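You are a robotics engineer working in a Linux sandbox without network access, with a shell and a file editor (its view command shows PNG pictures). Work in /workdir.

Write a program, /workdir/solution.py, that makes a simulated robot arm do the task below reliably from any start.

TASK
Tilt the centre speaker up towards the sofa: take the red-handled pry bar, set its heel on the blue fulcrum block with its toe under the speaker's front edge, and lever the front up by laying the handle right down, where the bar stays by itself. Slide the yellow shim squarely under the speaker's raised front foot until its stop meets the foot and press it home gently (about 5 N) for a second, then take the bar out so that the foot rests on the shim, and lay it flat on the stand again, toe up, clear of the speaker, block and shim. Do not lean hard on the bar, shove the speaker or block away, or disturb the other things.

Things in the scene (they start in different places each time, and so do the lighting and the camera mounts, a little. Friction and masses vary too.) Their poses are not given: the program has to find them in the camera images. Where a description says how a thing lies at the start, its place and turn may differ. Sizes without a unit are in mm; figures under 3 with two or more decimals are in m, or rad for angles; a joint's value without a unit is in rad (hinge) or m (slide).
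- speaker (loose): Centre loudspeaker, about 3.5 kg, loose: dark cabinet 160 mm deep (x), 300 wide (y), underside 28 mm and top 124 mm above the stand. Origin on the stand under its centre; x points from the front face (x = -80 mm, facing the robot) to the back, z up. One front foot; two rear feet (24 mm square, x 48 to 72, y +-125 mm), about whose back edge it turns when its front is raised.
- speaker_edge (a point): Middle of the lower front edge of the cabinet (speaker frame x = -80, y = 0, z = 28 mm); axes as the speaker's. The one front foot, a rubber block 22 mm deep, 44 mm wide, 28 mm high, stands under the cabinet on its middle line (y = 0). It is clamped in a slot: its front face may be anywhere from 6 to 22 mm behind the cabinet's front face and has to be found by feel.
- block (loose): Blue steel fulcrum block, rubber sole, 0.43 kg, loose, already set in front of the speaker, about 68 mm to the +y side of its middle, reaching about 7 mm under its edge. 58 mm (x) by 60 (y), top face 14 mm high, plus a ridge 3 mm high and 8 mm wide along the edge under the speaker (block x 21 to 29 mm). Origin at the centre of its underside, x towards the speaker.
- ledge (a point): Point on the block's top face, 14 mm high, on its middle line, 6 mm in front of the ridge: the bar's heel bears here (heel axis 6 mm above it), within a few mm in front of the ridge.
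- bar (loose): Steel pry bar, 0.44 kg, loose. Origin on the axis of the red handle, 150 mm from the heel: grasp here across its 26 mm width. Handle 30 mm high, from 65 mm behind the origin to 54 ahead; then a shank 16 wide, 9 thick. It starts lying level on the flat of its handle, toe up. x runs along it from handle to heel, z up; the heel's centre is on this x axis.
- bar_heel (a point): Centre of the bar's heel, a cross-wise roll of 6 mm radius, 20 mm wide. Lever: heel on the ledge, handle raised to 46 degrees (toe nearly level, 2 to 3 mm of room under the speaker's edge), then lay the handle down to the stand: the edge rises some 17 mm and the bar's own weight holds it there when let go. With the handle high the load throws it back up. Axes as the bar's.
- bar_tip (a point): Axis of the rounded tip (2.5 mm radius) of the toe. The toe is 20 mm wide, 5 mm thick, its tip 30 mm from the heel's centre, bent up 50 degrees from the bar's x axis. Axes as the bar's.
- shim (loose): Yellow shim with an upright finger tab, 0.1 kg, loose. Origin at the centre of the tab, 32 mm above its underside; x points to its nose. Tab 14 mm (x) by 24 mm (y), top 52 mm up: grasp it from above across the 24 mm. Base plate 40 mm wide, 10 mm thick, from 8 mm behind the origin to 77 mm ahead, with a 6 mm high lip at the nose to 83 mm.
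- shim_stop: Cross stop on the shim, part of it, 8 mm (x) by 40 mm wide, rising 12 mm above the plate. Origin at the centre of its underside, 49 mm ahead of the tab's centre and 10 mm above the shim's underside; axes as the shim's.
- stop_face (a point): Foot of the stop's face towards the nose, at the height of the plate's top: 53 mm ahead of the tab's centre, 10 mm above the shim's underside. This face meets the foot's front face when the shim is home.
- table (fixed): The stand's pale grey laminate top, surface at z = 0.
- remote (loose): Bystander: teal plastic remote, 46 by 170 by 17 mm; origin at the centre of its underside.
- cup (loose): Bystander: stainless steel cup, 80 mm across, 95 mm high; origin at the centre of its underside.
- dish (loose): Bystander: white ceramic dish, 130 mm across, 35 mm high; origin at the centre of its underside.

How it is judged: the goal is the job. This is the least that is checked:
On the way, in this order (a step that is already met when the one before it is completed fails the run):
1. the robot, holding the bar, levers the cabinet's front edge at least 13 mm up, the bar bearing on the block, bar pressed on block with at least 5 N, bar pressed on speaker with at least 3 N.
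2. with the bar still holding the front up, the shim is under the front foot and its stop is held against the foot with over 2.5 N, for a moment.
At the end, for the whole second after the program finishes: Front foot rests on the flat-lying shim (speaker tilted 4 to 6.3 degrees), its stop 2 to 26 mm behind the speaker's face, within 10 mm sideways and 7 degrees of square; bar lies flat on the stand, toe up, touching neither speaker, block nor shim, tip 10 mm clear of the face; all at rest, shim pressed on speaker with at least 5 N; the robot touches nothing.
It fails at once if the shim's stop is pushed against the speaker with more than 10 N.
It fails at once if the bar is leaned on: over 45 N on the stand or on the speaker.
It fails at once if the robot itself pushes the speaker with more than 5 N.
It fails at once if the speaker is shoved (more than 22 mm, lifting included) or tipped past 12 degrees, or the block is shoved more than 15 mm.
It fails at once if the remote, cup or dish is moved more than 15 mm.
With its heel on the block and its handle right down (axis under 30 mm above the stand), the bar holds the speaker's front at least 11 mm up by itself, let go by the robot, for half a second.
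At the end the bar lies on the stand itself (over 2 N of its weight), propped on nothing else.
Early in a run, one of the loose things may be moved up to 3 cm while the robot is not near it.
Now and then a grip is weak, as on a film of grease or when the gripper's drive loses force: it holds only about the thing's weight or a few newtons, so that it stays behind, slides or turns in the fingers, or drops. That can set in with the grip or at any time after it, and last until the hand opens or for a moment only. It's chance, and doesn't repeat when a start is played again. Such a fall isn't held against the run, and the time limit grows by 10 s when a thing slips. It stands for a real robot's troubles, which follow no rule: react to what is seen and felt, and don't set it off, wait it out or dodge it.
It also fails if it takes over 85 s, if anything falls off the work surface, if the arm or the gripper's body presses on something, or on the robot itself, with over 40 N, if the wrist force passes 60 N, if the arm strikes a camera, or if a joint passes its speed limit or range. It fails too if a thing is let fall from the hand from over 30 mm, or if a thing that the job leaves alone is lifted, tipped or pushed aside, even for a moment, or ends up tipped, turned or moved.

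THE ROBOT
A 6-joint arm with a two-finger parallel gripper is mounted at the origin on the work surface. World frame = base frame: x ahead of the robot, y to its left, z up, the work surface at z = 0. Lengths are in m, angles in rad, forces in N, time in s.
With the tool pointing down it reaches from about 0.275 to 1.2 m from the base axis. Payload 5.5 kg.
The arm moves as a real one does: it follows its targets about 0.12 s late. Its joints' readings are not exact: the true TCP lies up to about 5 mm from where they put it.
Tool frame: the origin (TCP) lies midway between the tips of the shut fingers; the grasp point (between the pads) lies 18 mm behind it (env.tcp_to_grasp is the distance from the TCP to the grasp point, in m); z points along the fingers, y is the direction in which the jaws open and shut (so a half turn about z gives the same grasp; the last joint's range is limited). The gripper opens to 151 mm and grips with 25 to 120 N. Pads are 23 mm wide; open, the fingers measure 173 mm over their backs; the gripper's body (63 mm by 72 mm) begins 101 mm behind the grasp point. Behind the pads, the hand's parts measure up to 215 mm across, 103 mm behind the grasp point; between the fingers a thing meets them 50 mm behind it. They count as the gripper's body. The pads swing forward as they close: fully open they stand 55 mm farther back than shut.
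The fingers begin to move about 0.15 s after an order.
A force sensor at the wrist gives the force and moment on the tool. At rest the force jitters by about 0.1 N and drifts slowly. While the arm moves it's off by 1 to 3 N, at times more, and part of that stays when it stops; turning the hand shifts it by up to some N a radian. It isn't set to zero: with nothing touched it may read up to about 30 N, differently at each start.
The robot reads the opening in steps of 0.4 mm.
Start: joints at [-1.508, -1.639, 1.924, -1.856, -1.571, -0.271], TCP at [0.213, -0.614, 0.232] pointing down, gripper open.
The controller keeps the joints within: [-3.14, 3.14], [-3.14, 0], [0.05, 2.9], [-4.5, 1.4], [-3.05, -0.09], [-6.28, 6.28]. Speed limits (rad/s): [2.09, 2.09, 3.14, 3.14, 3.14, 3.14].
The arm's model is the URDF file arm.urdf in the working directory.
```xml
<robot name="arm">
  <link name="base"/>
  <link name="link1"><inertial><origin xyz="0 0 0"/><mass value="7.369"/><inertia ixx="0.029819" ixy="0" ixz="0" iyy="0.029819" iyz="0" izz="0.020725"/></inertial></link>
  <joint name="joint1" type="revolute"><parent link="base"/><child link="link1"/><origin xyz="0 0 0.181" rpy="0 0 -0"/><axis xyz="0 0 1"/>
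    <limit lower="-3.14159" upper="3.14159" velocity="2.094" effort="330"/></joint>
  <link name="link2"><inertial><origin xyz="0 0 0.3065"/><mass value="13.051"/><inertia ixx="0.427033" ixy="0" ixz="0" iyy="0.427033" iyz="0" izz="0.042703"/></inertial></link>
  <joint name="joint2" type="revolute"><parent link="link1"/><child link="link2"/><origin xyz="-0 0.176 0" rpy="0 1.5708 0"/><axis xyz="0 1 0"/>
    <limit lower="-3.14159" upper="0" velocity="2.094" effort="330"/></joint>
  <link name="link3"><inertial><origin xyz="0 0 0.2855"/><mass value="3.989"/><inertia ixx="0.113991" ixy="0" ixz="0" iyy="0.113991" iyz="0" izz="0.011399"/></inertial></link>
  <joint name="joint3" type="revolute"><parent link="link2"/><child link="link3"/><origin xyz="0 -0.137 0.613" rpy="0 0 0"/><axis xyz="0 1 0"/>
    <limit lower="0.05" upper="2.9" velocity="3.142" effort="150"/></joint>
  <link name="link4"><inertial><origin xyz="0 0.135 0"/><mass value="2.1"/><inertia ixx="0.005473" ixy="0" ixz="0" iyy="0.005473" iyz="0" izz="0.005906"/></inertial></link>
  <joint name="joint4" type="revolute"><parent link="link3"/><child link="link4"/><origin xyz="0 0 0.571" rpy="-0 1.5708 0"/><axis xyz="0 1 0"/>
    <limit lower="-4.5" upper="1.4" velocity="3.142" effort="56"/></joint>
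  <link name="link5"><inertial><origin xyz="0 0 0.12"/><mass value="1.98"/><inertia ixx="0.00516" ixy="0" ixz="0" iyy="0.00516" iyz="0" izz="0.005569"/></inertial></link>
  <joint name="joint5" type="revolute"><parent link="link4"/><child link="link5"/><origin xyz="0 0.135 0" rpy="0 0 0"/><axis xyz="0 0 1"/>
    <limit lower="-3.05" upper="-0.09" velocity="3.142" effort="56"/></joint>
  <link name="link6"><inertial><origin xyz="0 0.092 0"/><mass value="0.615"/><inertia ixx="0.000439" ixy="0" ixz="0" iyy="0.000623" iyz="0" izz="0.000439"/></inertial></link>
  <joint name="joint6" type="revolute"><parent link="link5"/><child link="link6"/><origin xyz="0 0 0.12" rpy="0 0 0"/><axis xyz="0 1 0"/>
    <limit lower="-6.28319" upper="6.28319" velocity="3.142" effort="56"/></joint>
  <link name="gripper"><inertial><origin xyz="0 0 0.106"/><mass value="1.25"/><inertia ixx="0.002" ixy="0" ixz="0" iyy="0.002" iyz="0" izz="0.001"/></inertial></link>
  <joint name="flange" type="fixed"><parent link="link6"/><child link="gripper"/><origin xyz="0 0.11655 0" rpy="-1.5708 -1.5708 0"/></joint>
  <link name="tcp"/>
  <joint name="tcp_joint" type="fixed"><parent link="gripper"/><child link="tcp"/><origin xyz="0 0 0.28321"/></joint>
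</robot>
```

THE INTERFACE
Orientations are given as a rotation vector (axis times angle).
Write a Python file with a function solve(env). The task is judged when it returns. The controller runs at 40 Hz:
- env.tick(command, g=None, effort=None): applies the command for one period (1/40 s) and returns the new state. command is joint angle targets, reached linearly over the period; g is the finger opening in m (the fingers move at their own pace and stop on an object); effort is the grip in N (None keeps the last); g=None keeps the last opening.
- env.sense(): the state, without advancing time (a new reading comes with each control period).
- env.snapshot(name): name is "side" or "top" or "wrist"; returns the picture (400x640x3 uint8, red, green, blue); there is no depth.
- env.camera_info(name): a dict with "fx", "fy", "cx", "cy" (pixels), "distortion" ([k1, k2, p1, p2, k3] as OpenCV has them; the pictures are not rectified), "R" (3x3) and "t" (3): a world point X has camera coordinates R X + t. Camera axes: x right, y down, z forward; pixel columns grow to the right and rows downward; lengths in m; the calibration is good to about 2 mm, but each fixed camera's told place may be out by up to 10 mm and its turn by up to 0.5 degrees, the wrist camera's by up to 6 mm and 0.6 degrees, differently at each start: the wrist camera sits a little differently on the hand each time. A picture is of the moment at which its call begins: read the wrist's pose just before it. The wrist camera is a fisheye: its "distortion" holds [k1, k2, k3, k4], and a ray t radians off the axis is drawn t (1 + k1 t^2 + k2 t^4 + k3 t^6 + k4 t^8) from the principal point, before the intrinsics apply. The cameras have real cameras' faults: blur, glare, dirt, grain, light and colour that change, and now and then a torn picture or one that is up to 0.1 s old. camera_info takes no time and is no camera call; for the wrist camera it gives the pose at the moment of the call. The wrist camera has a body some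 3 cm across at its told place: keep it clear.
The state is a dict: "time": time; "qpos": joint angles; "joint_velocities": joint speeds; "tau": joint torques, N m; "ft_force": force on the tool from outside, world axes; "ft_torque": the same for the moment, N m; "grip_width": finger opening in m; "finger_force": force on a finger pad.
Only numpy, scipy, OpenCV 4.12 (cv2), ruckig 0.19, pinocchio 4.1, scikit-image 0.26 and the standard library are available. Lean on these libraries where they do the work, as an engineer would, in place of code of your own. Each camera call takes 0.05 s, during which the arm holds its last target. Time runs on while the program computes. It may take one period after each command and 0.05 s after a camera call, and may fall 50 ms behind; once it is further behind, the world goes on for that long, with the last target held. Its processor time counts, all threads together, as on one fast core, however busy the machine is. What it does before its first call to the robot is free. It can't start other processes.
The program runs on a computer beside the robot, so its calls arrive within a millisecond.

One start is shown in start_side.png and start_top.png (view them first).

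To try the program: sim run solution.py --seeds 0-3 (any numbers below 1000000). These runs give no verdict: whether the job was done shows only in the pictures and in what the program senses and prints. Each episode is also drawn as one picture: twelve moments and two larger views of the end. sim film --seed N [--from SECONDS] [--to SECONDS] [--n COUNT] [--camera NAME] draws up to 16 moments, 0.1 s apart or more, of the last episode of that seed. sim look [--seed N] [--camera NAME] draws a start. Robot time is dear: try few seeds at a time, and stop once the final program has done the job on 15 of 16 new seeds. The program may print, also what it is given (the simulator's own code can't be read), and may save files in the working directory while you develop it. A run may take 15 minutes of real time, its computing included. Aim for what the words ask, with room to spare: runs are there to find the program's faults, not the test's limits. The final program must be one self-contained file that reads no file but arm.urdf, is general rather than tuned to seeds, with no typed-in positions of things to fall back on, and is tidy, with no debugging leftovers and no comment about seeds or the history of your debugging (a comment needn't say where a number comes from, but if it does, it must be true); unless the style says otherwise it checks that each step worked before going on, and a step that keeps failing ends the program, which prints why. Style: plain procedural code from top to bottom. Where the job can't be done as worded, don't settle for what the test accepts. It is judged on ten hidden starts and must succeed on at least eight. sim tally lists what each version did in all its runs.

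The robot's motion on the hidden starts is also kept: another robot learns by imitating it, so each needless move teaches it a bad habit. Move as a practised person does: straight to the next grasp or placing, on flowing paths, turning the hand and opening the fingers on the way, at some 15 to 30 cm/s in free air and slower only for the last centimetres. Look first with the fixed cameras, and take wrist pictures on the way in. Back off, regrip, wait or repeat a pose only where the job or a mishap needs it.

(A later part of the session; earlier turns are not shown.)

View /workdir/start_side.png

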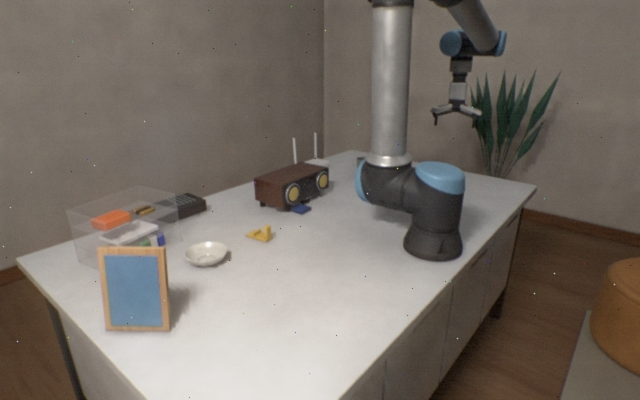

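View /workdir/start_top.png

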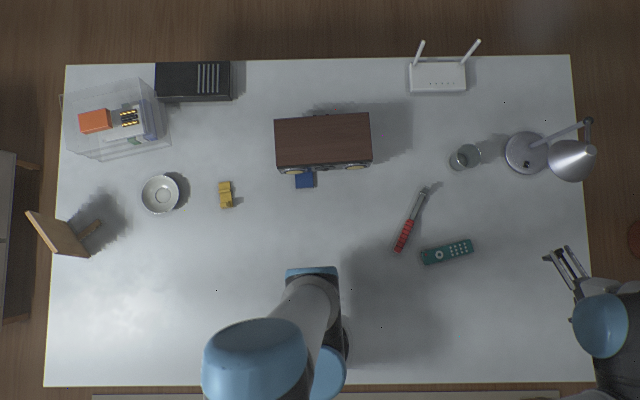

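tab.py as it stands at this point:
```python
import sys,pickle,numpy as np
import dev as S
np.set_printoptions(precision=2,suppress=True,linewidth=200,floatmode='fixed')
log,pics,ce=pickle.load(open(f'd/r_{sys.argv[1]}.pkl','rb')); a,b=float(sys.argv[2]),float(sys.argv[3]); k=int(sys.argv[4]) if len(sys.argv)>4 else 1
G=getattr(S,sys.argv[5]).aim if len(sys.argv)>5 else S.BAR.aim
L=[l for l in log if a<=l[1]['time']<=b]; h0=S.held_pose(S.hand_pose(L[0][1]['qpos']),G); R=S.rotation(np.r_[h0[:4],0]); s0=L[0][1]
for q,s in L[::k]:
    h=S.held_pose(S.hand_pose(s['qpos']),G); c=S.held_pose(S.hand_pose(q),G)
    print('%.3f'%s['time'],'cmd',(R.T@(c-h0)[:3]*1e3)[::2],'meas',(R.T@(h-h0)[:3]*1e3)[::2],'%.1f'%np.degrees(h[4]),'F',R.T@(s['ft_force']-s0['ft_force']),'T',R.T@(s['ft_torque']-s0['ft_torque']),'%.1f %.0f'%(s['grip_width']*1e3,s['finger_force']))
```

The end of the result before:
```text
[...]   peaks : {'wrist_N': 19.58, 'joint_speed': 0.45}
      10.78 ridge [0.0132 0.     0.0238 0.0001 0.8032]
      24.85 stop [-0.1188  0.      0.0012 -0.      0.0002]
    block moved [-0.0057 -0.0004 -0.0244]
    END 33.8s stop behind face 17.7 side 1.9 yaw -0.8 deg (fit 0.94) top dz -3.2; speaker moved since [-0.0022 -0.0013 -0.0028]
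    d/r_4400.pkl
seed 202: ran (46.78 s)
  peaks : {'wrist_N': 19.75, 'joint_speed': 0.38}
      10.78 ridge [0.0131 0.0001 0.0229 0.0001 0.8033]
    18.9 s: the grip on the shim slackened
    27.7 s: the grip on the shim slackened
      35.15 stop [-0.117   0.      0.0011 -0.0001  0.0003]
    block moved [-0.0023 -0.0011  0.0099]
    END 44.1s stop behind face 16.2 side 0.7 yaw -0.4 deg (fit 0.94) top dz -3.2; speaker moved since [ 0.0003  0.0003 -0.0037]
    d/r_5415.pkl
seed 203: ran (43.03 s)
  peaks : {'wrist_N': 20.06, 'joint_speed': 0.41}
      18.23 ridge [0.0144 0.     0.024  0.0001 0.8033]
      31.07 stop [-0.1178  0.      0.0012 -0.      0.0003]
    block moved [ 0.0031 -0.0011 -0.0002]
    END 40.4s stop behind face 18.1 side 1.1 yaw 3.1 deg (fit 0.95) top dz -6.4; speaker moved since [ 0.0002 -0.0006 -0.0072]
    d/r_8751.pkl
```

```bash
cd /workdir && cat o.txt | cut -c1-170 | head -150; sim tally | tail -2; cat pl.py
```

```text
seed 200: ran (42.95 s)
  peaks (forces smoothed over 0.04 s; joint_speed as a share of its limit): {'wrist_N': 23.29, 'joint_speed': 0.41}
  printed:
    3.6 s: the bar is not where it was seen
      6.67 held [-1.5  0. ]
      6.67 bar [ 0.5883  0.1439  0.015  -0.0073  0.    ] cam [ 0.0017  0.0014 -0.0003]
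      7.25 ends [0.  0.5]
      7.70 ends [-0.5  0. ]
      7.70 block [ 0.6481  0.0936  0.     -0.1105  0.    ] [0.0104 0.0142 0.     0.0139 0.    ]
      9.10 ends [-2.   0.5]
      9.97 touch [-0.0232  0.      0.023  -0.      0.8032]
      11.78 ridge [ 0.0127 -0.      0.0236 -0.      0.8032]
      14.40 down [ 0.011  -0.      0.0223  0.0001 -0.0315] -0.043185242618049444
      15.18 rests [ 0.0104  0.0002  0.02   -0.0026 -0.023 ]
      18.62 held [4.5 0. ]
      18.62 shim [ 0.4218 -0.31    0.     -0.2902  0.    ]
      19.27 ends [0.5 0. ]
      21.12 ends [ 2.  -1.5]
      21.12 speaker [-0.0095 -0.0006  0.      0.047   0.    ] -0.002874482603531559
      21.80 touch [-0.172   0.0008  0.0079 -0.0047 -0.0006]
    21.8 s: the shim does not sit flat on the stand
      22.43 set down at 0.003418474100234742
      25.35 held [4.5 0. ]
      25.35 shim [ 0.5617  0.0271  0.     -0.0591  0.    ]
      25.77 ends [0.  1.5]
      26.12 ends [0. 1.]
      26.12 speaker [-0.0002  0.0003  0.     -0.0005  0.    ] -0.0017383681856217824
      27.52 touch [-0.1721  0.      0.0007  0.      0.0001]
      31.07 stop [-0.1244  0.0001  0.0012  0.      0.0003]
      33.08 pressed [ 0.0008 -0.0001  0.0005  0.      0.    ]
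      36.10 held [-2.5  1. ]
      36.10 bar [ 0.0099  0.0006  0.0206 -0.0025 -0.023 ]
      37.73 resting (array([-0.0035,  0.0005,  0.    , -0.0077,  0.    ]), np.float64(-0.0029190970812920302))
      37.73 ends [ 0.5 -0.5]
      39.35 set down at 0.0007792154015274569
      40.33 laid [-0.0786  0.0001  0.015  -0.0016  0.    ]
    Done: the speaker rests on the shim and the bar lies on the stand.
    block moved [-0.009  -0.0009 -0.0275]
    END 40.3s stop behind face 10.3 side 1.2 yaw -0.8 deg (fit 0.94) top dz -3.2; speaker moved since [-0.0001 -0.0001 -0.0049]
    d/r_2873.pkl
seed 201: ran (36.43 s)
  peaks (forces smoothed over 0.04 s; joint_speed as a share of its limit): {'wrist_N': 19.58, 'joint_speed': 0.45}
  printed:
      5.10 held [0.5 1.5]
      5.10 bar [ 0.4899  0.2482  0.015  -0.138   0.    ] cam [-0.0004 -0.0004  0.0001]
      5.67 ends [0.  0.5]
      6.67 ends [0.  0.5]
      6.67 block [0.5962 0.0303 0.     0.0192 0.    ] [ 0.0071 -0.0043  0.     -0.0226  0.    ]
      8.07 ends [-3.5  0.5]
      8.95 touch [-0.0233  0.0001  0.0231  0.0001  0.8033]
      10.78 ridge [0.0132 0.     0.0238 0.0001 0.8032]
      13.40 down [ 0.0115 -0.      0.0229 -0.0004 -0.0347] -0.04626385105078419
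      14.20 rests [ 0.0108 -0.0009  0.02   -0.0117 -0.023 ]
      17.05 held [ 2.5 -0.5]
      17.05 shim [ 0.4787 -0.2335  0.     -0.3861  0.    ]
      17.70 ends [ 0. -1.]
      18.85 ends [ 0. -1.]
      18.85 speaker [-0.0086  0.0025  0.      0.0382  0.    ] -0.008011804032394328
      20.18 touch [-0.172  -0.      0.0007  0.      0.    ]
      24.85 stop [-0.1188  0.      0.0012 -0.      0.0002]
      26.52 pressed [0.0007 0.0002 0.0004 0.     0.    ]
      29.55 held [-0.5  1.5]
      29.55 bar [ 0.0105 -0.0004  0.0206 -0.0095 -0.023 ]
      31.18 resting (array([-0.0087,  0.0005,  0.    ,  0.0008,  0.    ]), np.float64(0.006282638730481097))
      31.18 ends [-0.5  1. ]
      32.80 set down at 0.0007761955199205688
      33.77 laid [-0.0773 -0.      0.015  -0.0055  0.    ]
    Done: the speaker rests on the shim and the bar lies on the stand.
    block moved [-0.0057 -0.0004 -0.0244]
    END 33.8s stop behind face 17.7 side 1.9 yaw -0.8 deg (fit 0.94) top dz -3.2; speaker moved since [-0.0022 -0.0013 -0.0028]
    d/r_4400.pkl
seed 202: ran (46.78 s)
  peaks (forces smoothed over 0.04 s; joint_speed as a share of its limit): {'wrist_N': 19.75, 'joint_speed': 0.38}
  printed:
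      5.05 held [-1.   1.5]
      5.05 bar [0.6036 0.2847 0.015  0.183  0.    ] cam [-0.0042  0.0012  0.0006]
      5.62 ends [0. 0.]
      6.62 ends [0. 0.]
      6.62 block [0.6447 0.0539 0.     0.1166 0.    ] [0.0016 0.0044 0.     0.0432 0.    ]
      8.03 ends [-4.  0.]
      8.95 touch [-0.0232  0.0001  0.0222  0.0001  0.8032]
      10.78 ridge [0.0131 0.0001 0.0229 0.0001 0.8033]
      13.47 down [ 0.012   0.      0.0218 -0.0003 -0.0285] -0.03659414946830759
      14.28 rests [ 0.0087 -0.0002  0.02   -0.0103 -0.023 ]
      17.35 held [15. -1.]
      17.35 shim [ 0.4176 -0.2292  0.     -0.0163  0.    ]
      18.00 ends [-0.5  0.5]
    18.9 s: the grip on the shim slackened
      20.05 set down at 0.010989060153556537
      21.02 set down at 0.0026321889921384345
      23.93 held [12. -4.]
      23.93 shim [ 0.5681 -0.0189  0.      0.0737  0.    ]
      24.35 ends [4.  0.5]
      24.70 ends [3.5 0. ]
      24.70 speaker [-0.0084  0.0008  0.      0.0507  0.    ] -0.002040863326017146
      26.05 touch [-0.1719  0.      0.0008  0.0001 -0.0001]
    27.7 s: the grip on the shim slackened
      30.57 held [ 14.5 -28.5]
      30.57 shim [ 0.6089 -0.0222  0.      0.1222  0.    ]
      35.15 stop [-0.117   0.      0.0011 -0.0001  0.0003]
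      36.90 pressed [0.0007 0.     0.0005 0.     0.    ]
      39.92 held [-2.  1.]
      39.92 bar [ 0.0101 -0.0007  0.0206 -0.0157 -0.023 ]
      41.55 resting (array([-0.0028,  0.002 ,  0.    , -0.0081,  0.    ]), np.float64(-0.0007691457591661355))
      41.55 ends [-0.5  0.5]
      43.17 set down at 0.0007590353940541347
      44.15 laid [-0.0763  0.0004  0.015  -0.0064  0.    ]
    Done: the speaker rests on the shim and the bar lies on the stand.
    block moved [-0.0023 -0.0011  0.0099]
    END 44.1s stop behind face 16.2 side 0.7 yaw -0.4 deg (fit 0.94) top dz -3.2; speaker moved since [ 0.0003  0.0003 -0.0037]
    d/r_5415.pkl
seed 203: ran (43.03 s)
  peaks (forces smoothed over 0.04 s; joint_speed as a share of its limit): {'wrist_N': 20.06, 'joint_speed': 0.41}
  printed:
      4.78 held [ 4.  -1.5]
      5.42 ends [0. 0.]
      6.47 ends [0. 0.]
      6.47 speaker [ 0.0096 -0.0107  0.     -0.0019  0.    ] -0.01299718540484076
      7.83 touch [-0.19   -0.015   0.001   0.0001 -0.    ]
      11.47 held [1.  0.5]
      11.47 bar [ 0.4823 -0.3329  0.015  -0.5938  0.    ] cam [ 0.0002 -0.0015 -0.    ]
      12.28 ends [0. 0.]
      14.07 ends [0. 0.]
      14.07 block [ 0.6273  0.1052  0.     -0.1109  0.    ] [-0.0035  0.0068  0.     -0.0086  0.    ]
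      15.47 ends [-0.5  0. ]
      16.32 touch [-0.0232  0.      0.0234  0.0001  0.8032]
      18.23 ridge [0.0144 0.     0.024  0.0001 0.8033]
      20.85 down [ 0.0126  0.0002  0.0225  0.0002 -0.0331] -0.04487375215005549
      21.62 rests [ 0.0103  0.      0.02   -0.0067 -0.023 ]
      24.00 held [ 1.5 -3.5]
      24.00 shim [ 0.5377  0.0209  0.     -0.1143  0.    ]
      24.43 ends [0.5 1. ]
      24.80 ends [0.5 0.5]
      24.80 speaker [-0.0079 -0.0042  0.      0.0446  0.    ] -0.005607449257982795
      26.20 touch [-0.172   0.      0.0007  0.0001  0.    ]
      31.07 stop [-0.1178  0.      0.0012 -0.      0.0003]
      33.10 pressed [0.0008 0.0002 0.0004 0.     0.    ]
      36.15 held [0.5 0.5]
      36.15 bar [ 0.0107  0.0009  0.0206 -0.0047 -0.023 ]
      37.77 resting (array([-0.0057, -0.0003,  0.    , -0.0114,  0.    ]), np.float64(0.0007247224455618831))
      37.77 ends [0.5 0.5]
      39.40 set down at 0.00071479586417518
      40.38 laid [-0.0759  0.0007  0.015  -0.0041  0.    ]
    Done: the speaker rests on the shim and the bar lies on the stand.
    block moved [ 0.0031 -0.0011 -0.0002]
    END 40.4s stop behind face 18.1 side 1.1 yaw 3.1 deg (fit 0.95) top dz -6.4; speaker moved since [ 0.0002 -0.0006 -0.0072]
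    d/r_8751.pkl
4 run
version 17, dev.py: 4 runs, on seeds 200-203; peak wrist force 23 N, highest fall 0 mm, largest shift of a thing to be left alone 12 mm
The program as it stands hasn't run.
import sys,pickle,numpy as np,cv2
import dev as S
from plot import plot; from mont import mont
log,pics,ce=pickle.load(open(f'd/r_{sys.argv[1]}.pkl','rb'))
t=np.array([s['time'] for q,s in log]); a,b=(float(sys.argv[2]),float(sys.argv[3])) if len(sys.argv)>2 else (0,999)
L=[l for l,u in zip(log,t) if a<=u<=b]; t=t[(t>=a)&(t<=b)]
H=np.array([S.hand_pose(s['qpos']) for q,s in L]); C=np.array([S.hand_pose(q) for q,s in L])
def loc(k): return np.array([S.rotation(np.r_[h[:4],0]).T@s[k] for h,(q,s) in zip(H,L)])
F=np.array([s['ft_force'] for q,s in L]); F-=F[:3].mean(0); F=np.array([S.rotation(np.r_[h[:4],0]).T@f for h,f in zip(H,F)])
T=loc('ft_torque'); T[:,1]+=float(sys.argv[4] if len(sys.argv)>4 else 3.14)*np.sin(H[:,4])
plot(t,[('F (x red, y green, z blue)',F),('T',T),('pos mm',(H[:,:3]-H[0,:3])*1e3),('speed',np.linalg.norm(np.gradient(H[:,:3],t,axis=0),axis=1)),('cmd-meas mm',np.clip((C-H)[:,:3]*1e3,-3,3)),('width, finger force, pitch deg',[[s['grip_width']*1e3,s['finger_force'],np.degrees(h[4])] for h,(q,s) in zip(H,L)])],'m.png')
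ims=[]
for n,c,s,im in pics:
    if n=='wrist' and a<=s['time']<=b:
        v=S.make_view(c,im); i=np.clip(im/v.white*190,0,255).astype(np.uint8)[:330,120:520,::-1].copy(); cv2.putText(i,'%.2f'%s['time'],(5,20),0,.6,(0,0,255)); ims.append(i)
if ims: mont(ims,4,'w.png')
```

```bash
cd /workdir && python3 pl.py 2873 0 5.5 3.29 && cp w.png w1.png && python3 pl.py 2873 18.5 24 3.29; python3 tab.py 2873 20.6 22.6 2 SHIM
```

View /workdir/w1.png

View /workdir/m.png

View /workdir/w.png

```text
20.600 cmd [5.57 0.06] meas [0.00 0.00] 0.0 F [0.00 0.00 0.00] T [0.00 0.00 0.00] 20.8 52
20.650 cmd [8.04 0.00] meas [ 2.46 -0.00] 0.0 F [-0.59  0.09 -2.48] T [ 0.00 -0.02  0.01] 20.8 52
20.700 cmd [10.39 -0.38] meas [ 4.95 -0.02] 0.0 F [ 0.04  1.28 -3.38] T [ 0.02 -0.02  0.01] 20.8 52
20.750 cmd [12.52 -1.50] meas [ 7.38 -0.14] 0.0 F [ 0.44  2.28 -1.03] T [ 0.10 -0.04  0.02] 20.8 52
20.800 cmd [14.30 -3.67] meas [ 9.73 -0.56] 0.0 F [ 0.98  0.18 -1.14] T [ 0.20 -0.07  0.06] 20.8 52
20.850 cmd [15.73 -6.96] meas [11.91 -1.62] -0.0 F [ 1.65  0.66 -1.68] T [ 0.31 -0.09  0.09] 20.8 52
20.900 cmd [ 16.86 -11.16] meas [13.75 -3.61] -0.0 F [ 2.23  0.37 -0.71] T [ 0.32 -0.10  0.09] 20.8 52
20.950 cmd [ 17.79 -15.72] meas [15.25 -6.58] -0.0 F [ 1.10  1.38 -0.90] T [ 0.28 -0.08  0.07] 20.8 52
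21.000 cmd [ 18.57 -19.92] meas [ 16.51 -10.33] -0.0 F [ 0.31  1.27 -1.75] T [ 0.18 -0.07  0.05] 20.8 52
21.050 cmd [ 19.18 -23.21] meas [ 17.38 -14.53] -0.0 F [-0.73  0.57 -1.81] T [ 0.08 -0.04  0.03] 20.8 52
21.100 cmd [ 19.59 -25.38] meas [ 18.11 -18.56] 0.0 F [ 1.45  1.08 -1.77] T [ 0.02 -0.03  0.03] 20.8 52
21.200 cmd [ 19.79 -26.50] meas [ 18.98 -24.28] 0.0 F [ 1.68  1.21 -2.44] T [-0.01 -0.00  0.02] 20.8 52
21.250 cmd [ 19.89 -26.95] meas [ 19.24 -25.50] 0.0 F [ 1.26  1.20 -1.79] T [-0.02  0.00  0.02] 20.8 52
21.300 cmd [ 19.99 -27.27] meas [ 19.45 -26.33] 0.0 F [ 0.72  0.87 -1.65] T [-0.02 -0.02  0.01] 20.8 52
21.350 cmd [ 20.21 -27.87] meas [ 19.64 -26.86] 0.0 F [ 0.61  1.12 -1.45] T [-0.01 -0.01  0.01] 20.8 52
21.400 cmd [ 20.58 -28.90] meas [ 19.81 -27.35] 0.0 F [ 0.64  1.00 -1.01] T [ 0.01 -0.02  0.02] 20.8 52
21.450 cmd [ 21.10 -30.31] meas [ 20.12 -27.97] 0.0 F [ 0.45  1.28 -0.96] T [ 0.02 -0.02  0.01] 20.8 52
21.500 cmd [ 21.71 -32.00] meas [ 20.47 -28.92] 0.0 F [ 0.79  1.73 -0.98] T [-0.00 -0.02  0.01] 20.8 52
21.550 cmd [ 22.34 -33.76] meas [ 20.97 -30.20] 0.0 F [ 1.18  1.30 -1.19] T [-0.01 -0.03  0.01] 20.8 52
21.600 cmd [ 22.91 -35.40] meas [ 21.54 -31.71] 0.0 F [ 1.88  1.35 -1.19] T [-0.01 -0.03  0.01] 20.8 52
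21.650 cmd [ 23.36 -36.78] meas [ 22.07 -33.38] 0.0 F [ 1.43  1.20 -1.29] T [-0.05 -0.03  0.01] 20.8 52
21.700 cmd [ 23.65 -37.84] meas [ 22.57 -34.97] 0.0 F [ 0.81  0.66 -1.06] T [-0.02 -0.11  0.03] 20.8 52
21.750 cmd [ 23.81 -38.60] meas [ 23.18 -36.21] -0.0 F [0.42 0.51 2.61] T [ 0.02 -0.39  0.04] 20.8 53
21.800 cmd [ 23.86 -39.16] meas [ 23.79 -37.09] -0.0 F [-0.01  0.39  4.37] T [ 0.06 -0.57  0.05] 20.8 53
21.850 cmd [ 23.79 -37.09] meas [ 24.18 -37.70] -0.1 F [0.32 0.46 5.19] T [ 0.00 -0.75  0.03] 20.8 53
21.900 cmd [ 23.79 -37.12] meas [ 24.29 -37.45] -0.1 F [2.27 1.00 3.56] T [ 0.07 -1.31  0.01] 20.8 53
21.950 cmd [ 23.81 -37.25] meas [ 24.46 -36.96] -0.1 F [1.68 0.93 3.21] T [ 0.03 -1.11 -0.00] 20.8 53
22.000 cmd [ 23.82 -37.54] meas [ 24.49 -36.75] -0.1 F [1.71 0.96 2.77] T [ 0.05 -1.03  0.01] 20.8 53
22.050 cmd [ 23.84 -38.03] meas [ 24.50 -36.83] -0.1 F [1.02 1.49 3.45] T [ 0.16 -0.82  0.07] 20.8 53
22.100 cmd [ 23.85 -38.72] meas [ 24.44 -37.10] -0.1 F [-0.07  1.02  4.95] T [ 0.10 -0.54  0.04] 20.8 53
22.150 cmd [ 23.85 -39.54] meas [ 24.48 -37.48] -0.1 F [0.20 1.32 5.85] T [ 0.08 -0.62  0.03] 20.8 53
22.200 cmd [ 23.85 -40.41] meas [ 24.59 -38.03] -0.1 F [-0.33  0.88  7.79] T [ 0.06 -0.71  0.02] 20.8 53
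22.250 cmd [ 23.85 -41.30] meas [ 24.71 -38.68] -0.1 F [-0.60  0.85  8.25] T [ 0.07 -0.70  0.04] 20.8 53
22.300 cmd [ 23.85 -42.18] meas [ 24.76 -39.44] -0.1 F [-0.13  0.11  8.06] T [-0.02 -0.72  0.01] 20.8 53
22.350 cmd [ 23.85 -43.07] meas [ 24.73 -40.32] -0.1 F [-0.62  0.66  7.23] T [ 0.02 -0.68  0.03] 20.8 53
22.400 cmd [ 23.85 -43.96] meas [ 24.73 -41.19] -0.1 F [-1.09  0.50  7.97] T [ 0.00 -0.71  0.01] 20.8 53
22.450 cmd [ 24.87 -41.52] meas [ 25.34 -41.57] -0.2 F [-4.75  1.32 25.16] T [ 0.27 -0.60  0.06] 20.8 56
22.500 cmd [ 24.87 -41.52] meas [ 25.97 -41.37] -0.2 F [ 0.19  1.26 11.40] T [ 0.27 -1.24  0.06] 20.8 54
22.550 cmd [ 24.87 -41.52] meas [ 25.82 -41.24] -0.2 F [2.25 1.04 5.26] T [ 0.14 -1.68  0.03] 20.8 53
22.600 cmd [ 24.87 -41.52] meas [ 25.83 -40.97] -0.2 F [2.39 1.13 1.42] T [-0.06 -0.65  0.01] 23.6 11
```

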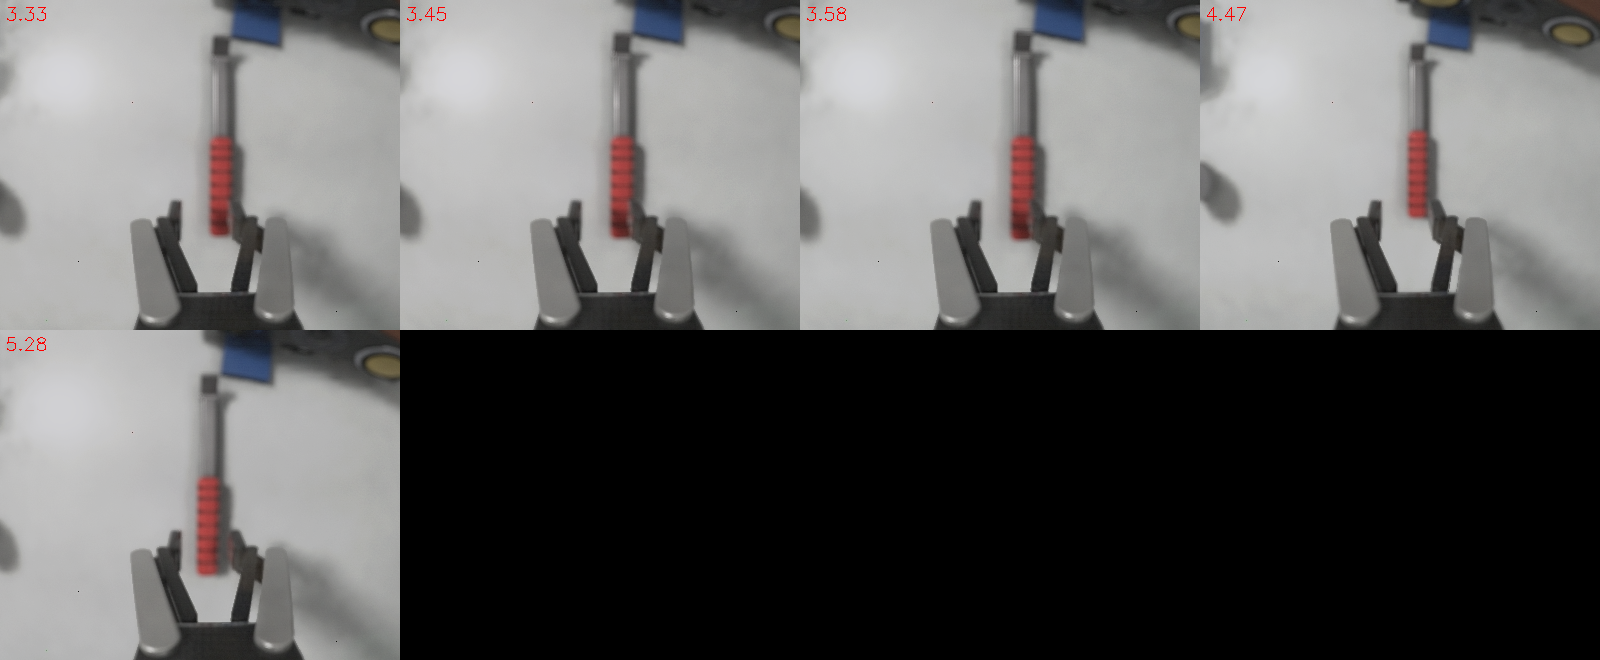

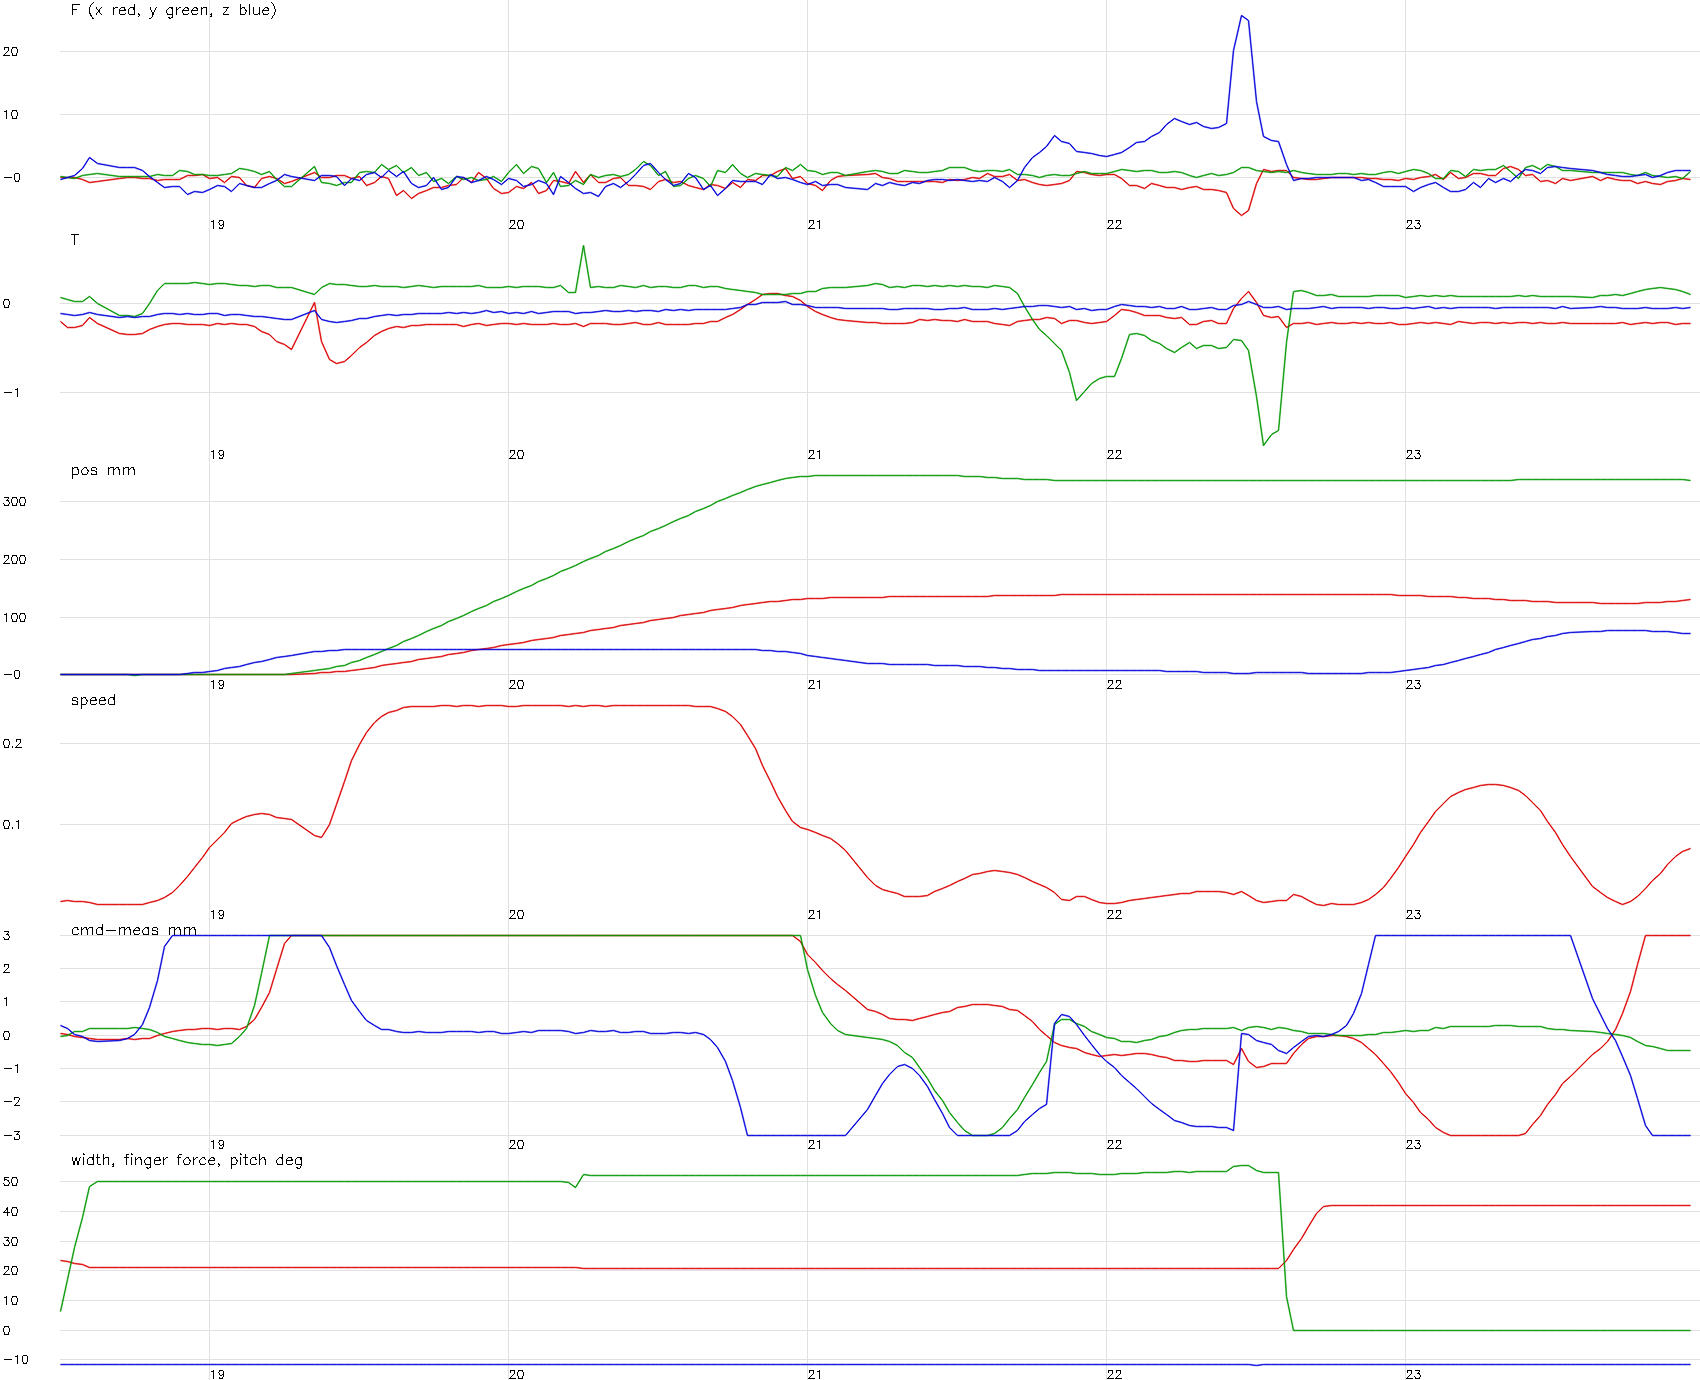

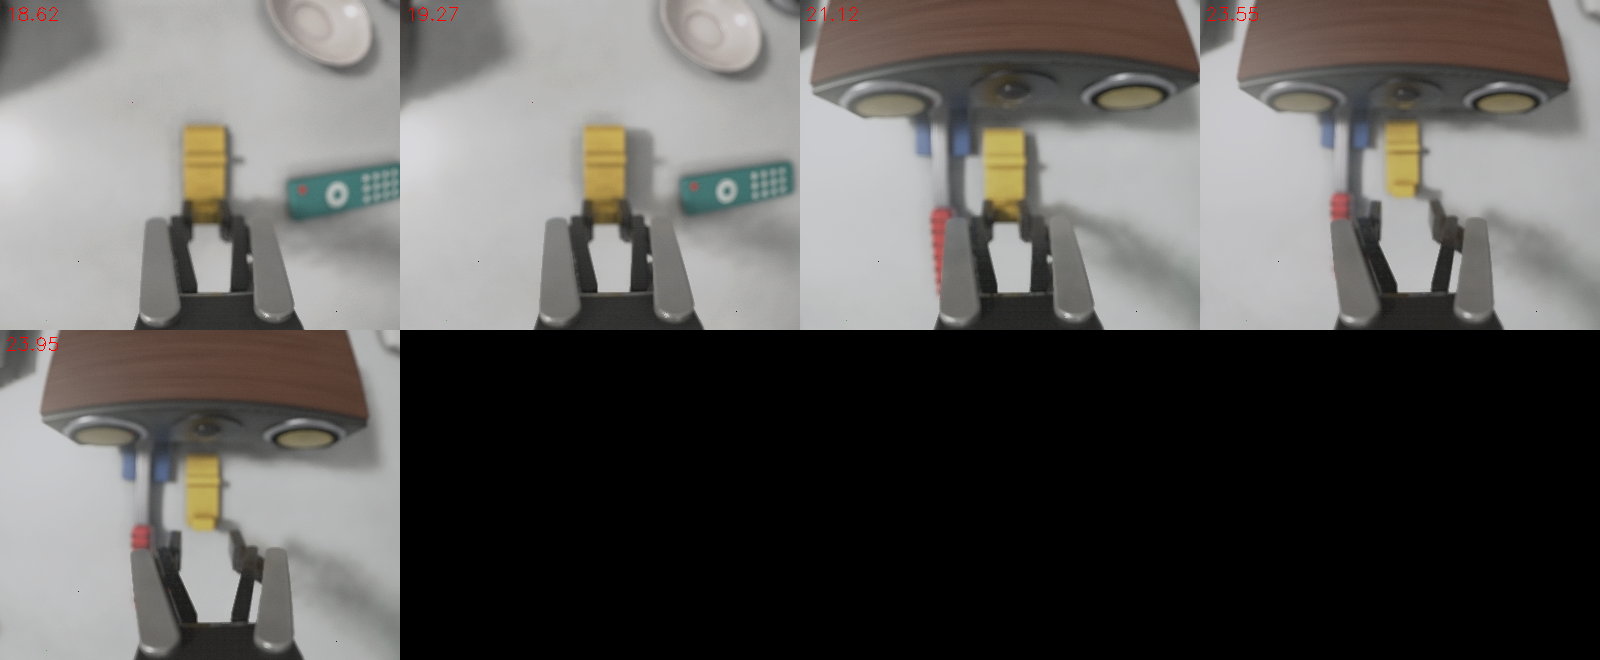

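```bash
cd /workdir && cat > t20.py <<'EOF'
import sys,pickle,numpy as np,cv2
import dev as S
np.set_printoptions(precision=4,suppress=True)
log,pics,ce=pickle.load(open('d/r_2873.pkl','rb'))
n,c,s,im=pics[0]; v=S.make_view(c,im); bar=S.find_bar(v); sp=S.find_speaker(v); print(bar)
S.scene.block=S.block_place(sp)
for n,c,s,im in pics[1:6]:
    v=S.make_view(c,im,S.hand_pose(s['qpos']),s['grip_width'])
    view=v
    inner, outer = view.opening / 2 + .0005, view.opening / 2 + .0101
    back = .08 - np.sqrt(.08 ** 2 - view.opening ** 2 / 4)
    pads = np.array([[[0, inner, back], [.0115, outer, back + .001]],[[0, -outer, back], [.0115, -inner, back + .001]]])
    known = S.shifted(view.hand, z=-S.GRASP_DEPTH)
    seen, share = S.fit_outline(view, pads, S.DARK, known, (.005, .005, 0, 0, 0), (.009, .004, .002), lambda p: p[:, 0] > .001)
    print(s['time'],S.relative(known,seen)[:3],share,S.locate_bar(v,bar))
EOF
python3 t20.py; ls d | wc -l
```

```text
[ 0.5725  0.1641  0.015  -0.0138  0.    ]
3.325 [ 0.0013  0.0013 -0.0002] 0.43333333333333335 [0.5902 0.1469 0.015  0.003  0.    ]
3.45 [ 0.0013  0.001  -0.0002] 0.5 [0.5904 0.1469 0.015  0.0033 0.    ]
3.575 [ 0.0013  0.0013 -0.0002] 0.43333333333333335 [0.5903 0.1473 0.015  0.0082 0.    ]
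4.475 [ 0.0016  0.0012 -0.0002] 0.5333333333333333 [ 0.5893  0.1461  0.015  -0.003   0.    ]
5.275 [ 0.0017  0.0014 -0.0003] 0.6 [ 0.59    0.1453  0.015  -0.0073  0.    ]
22
```

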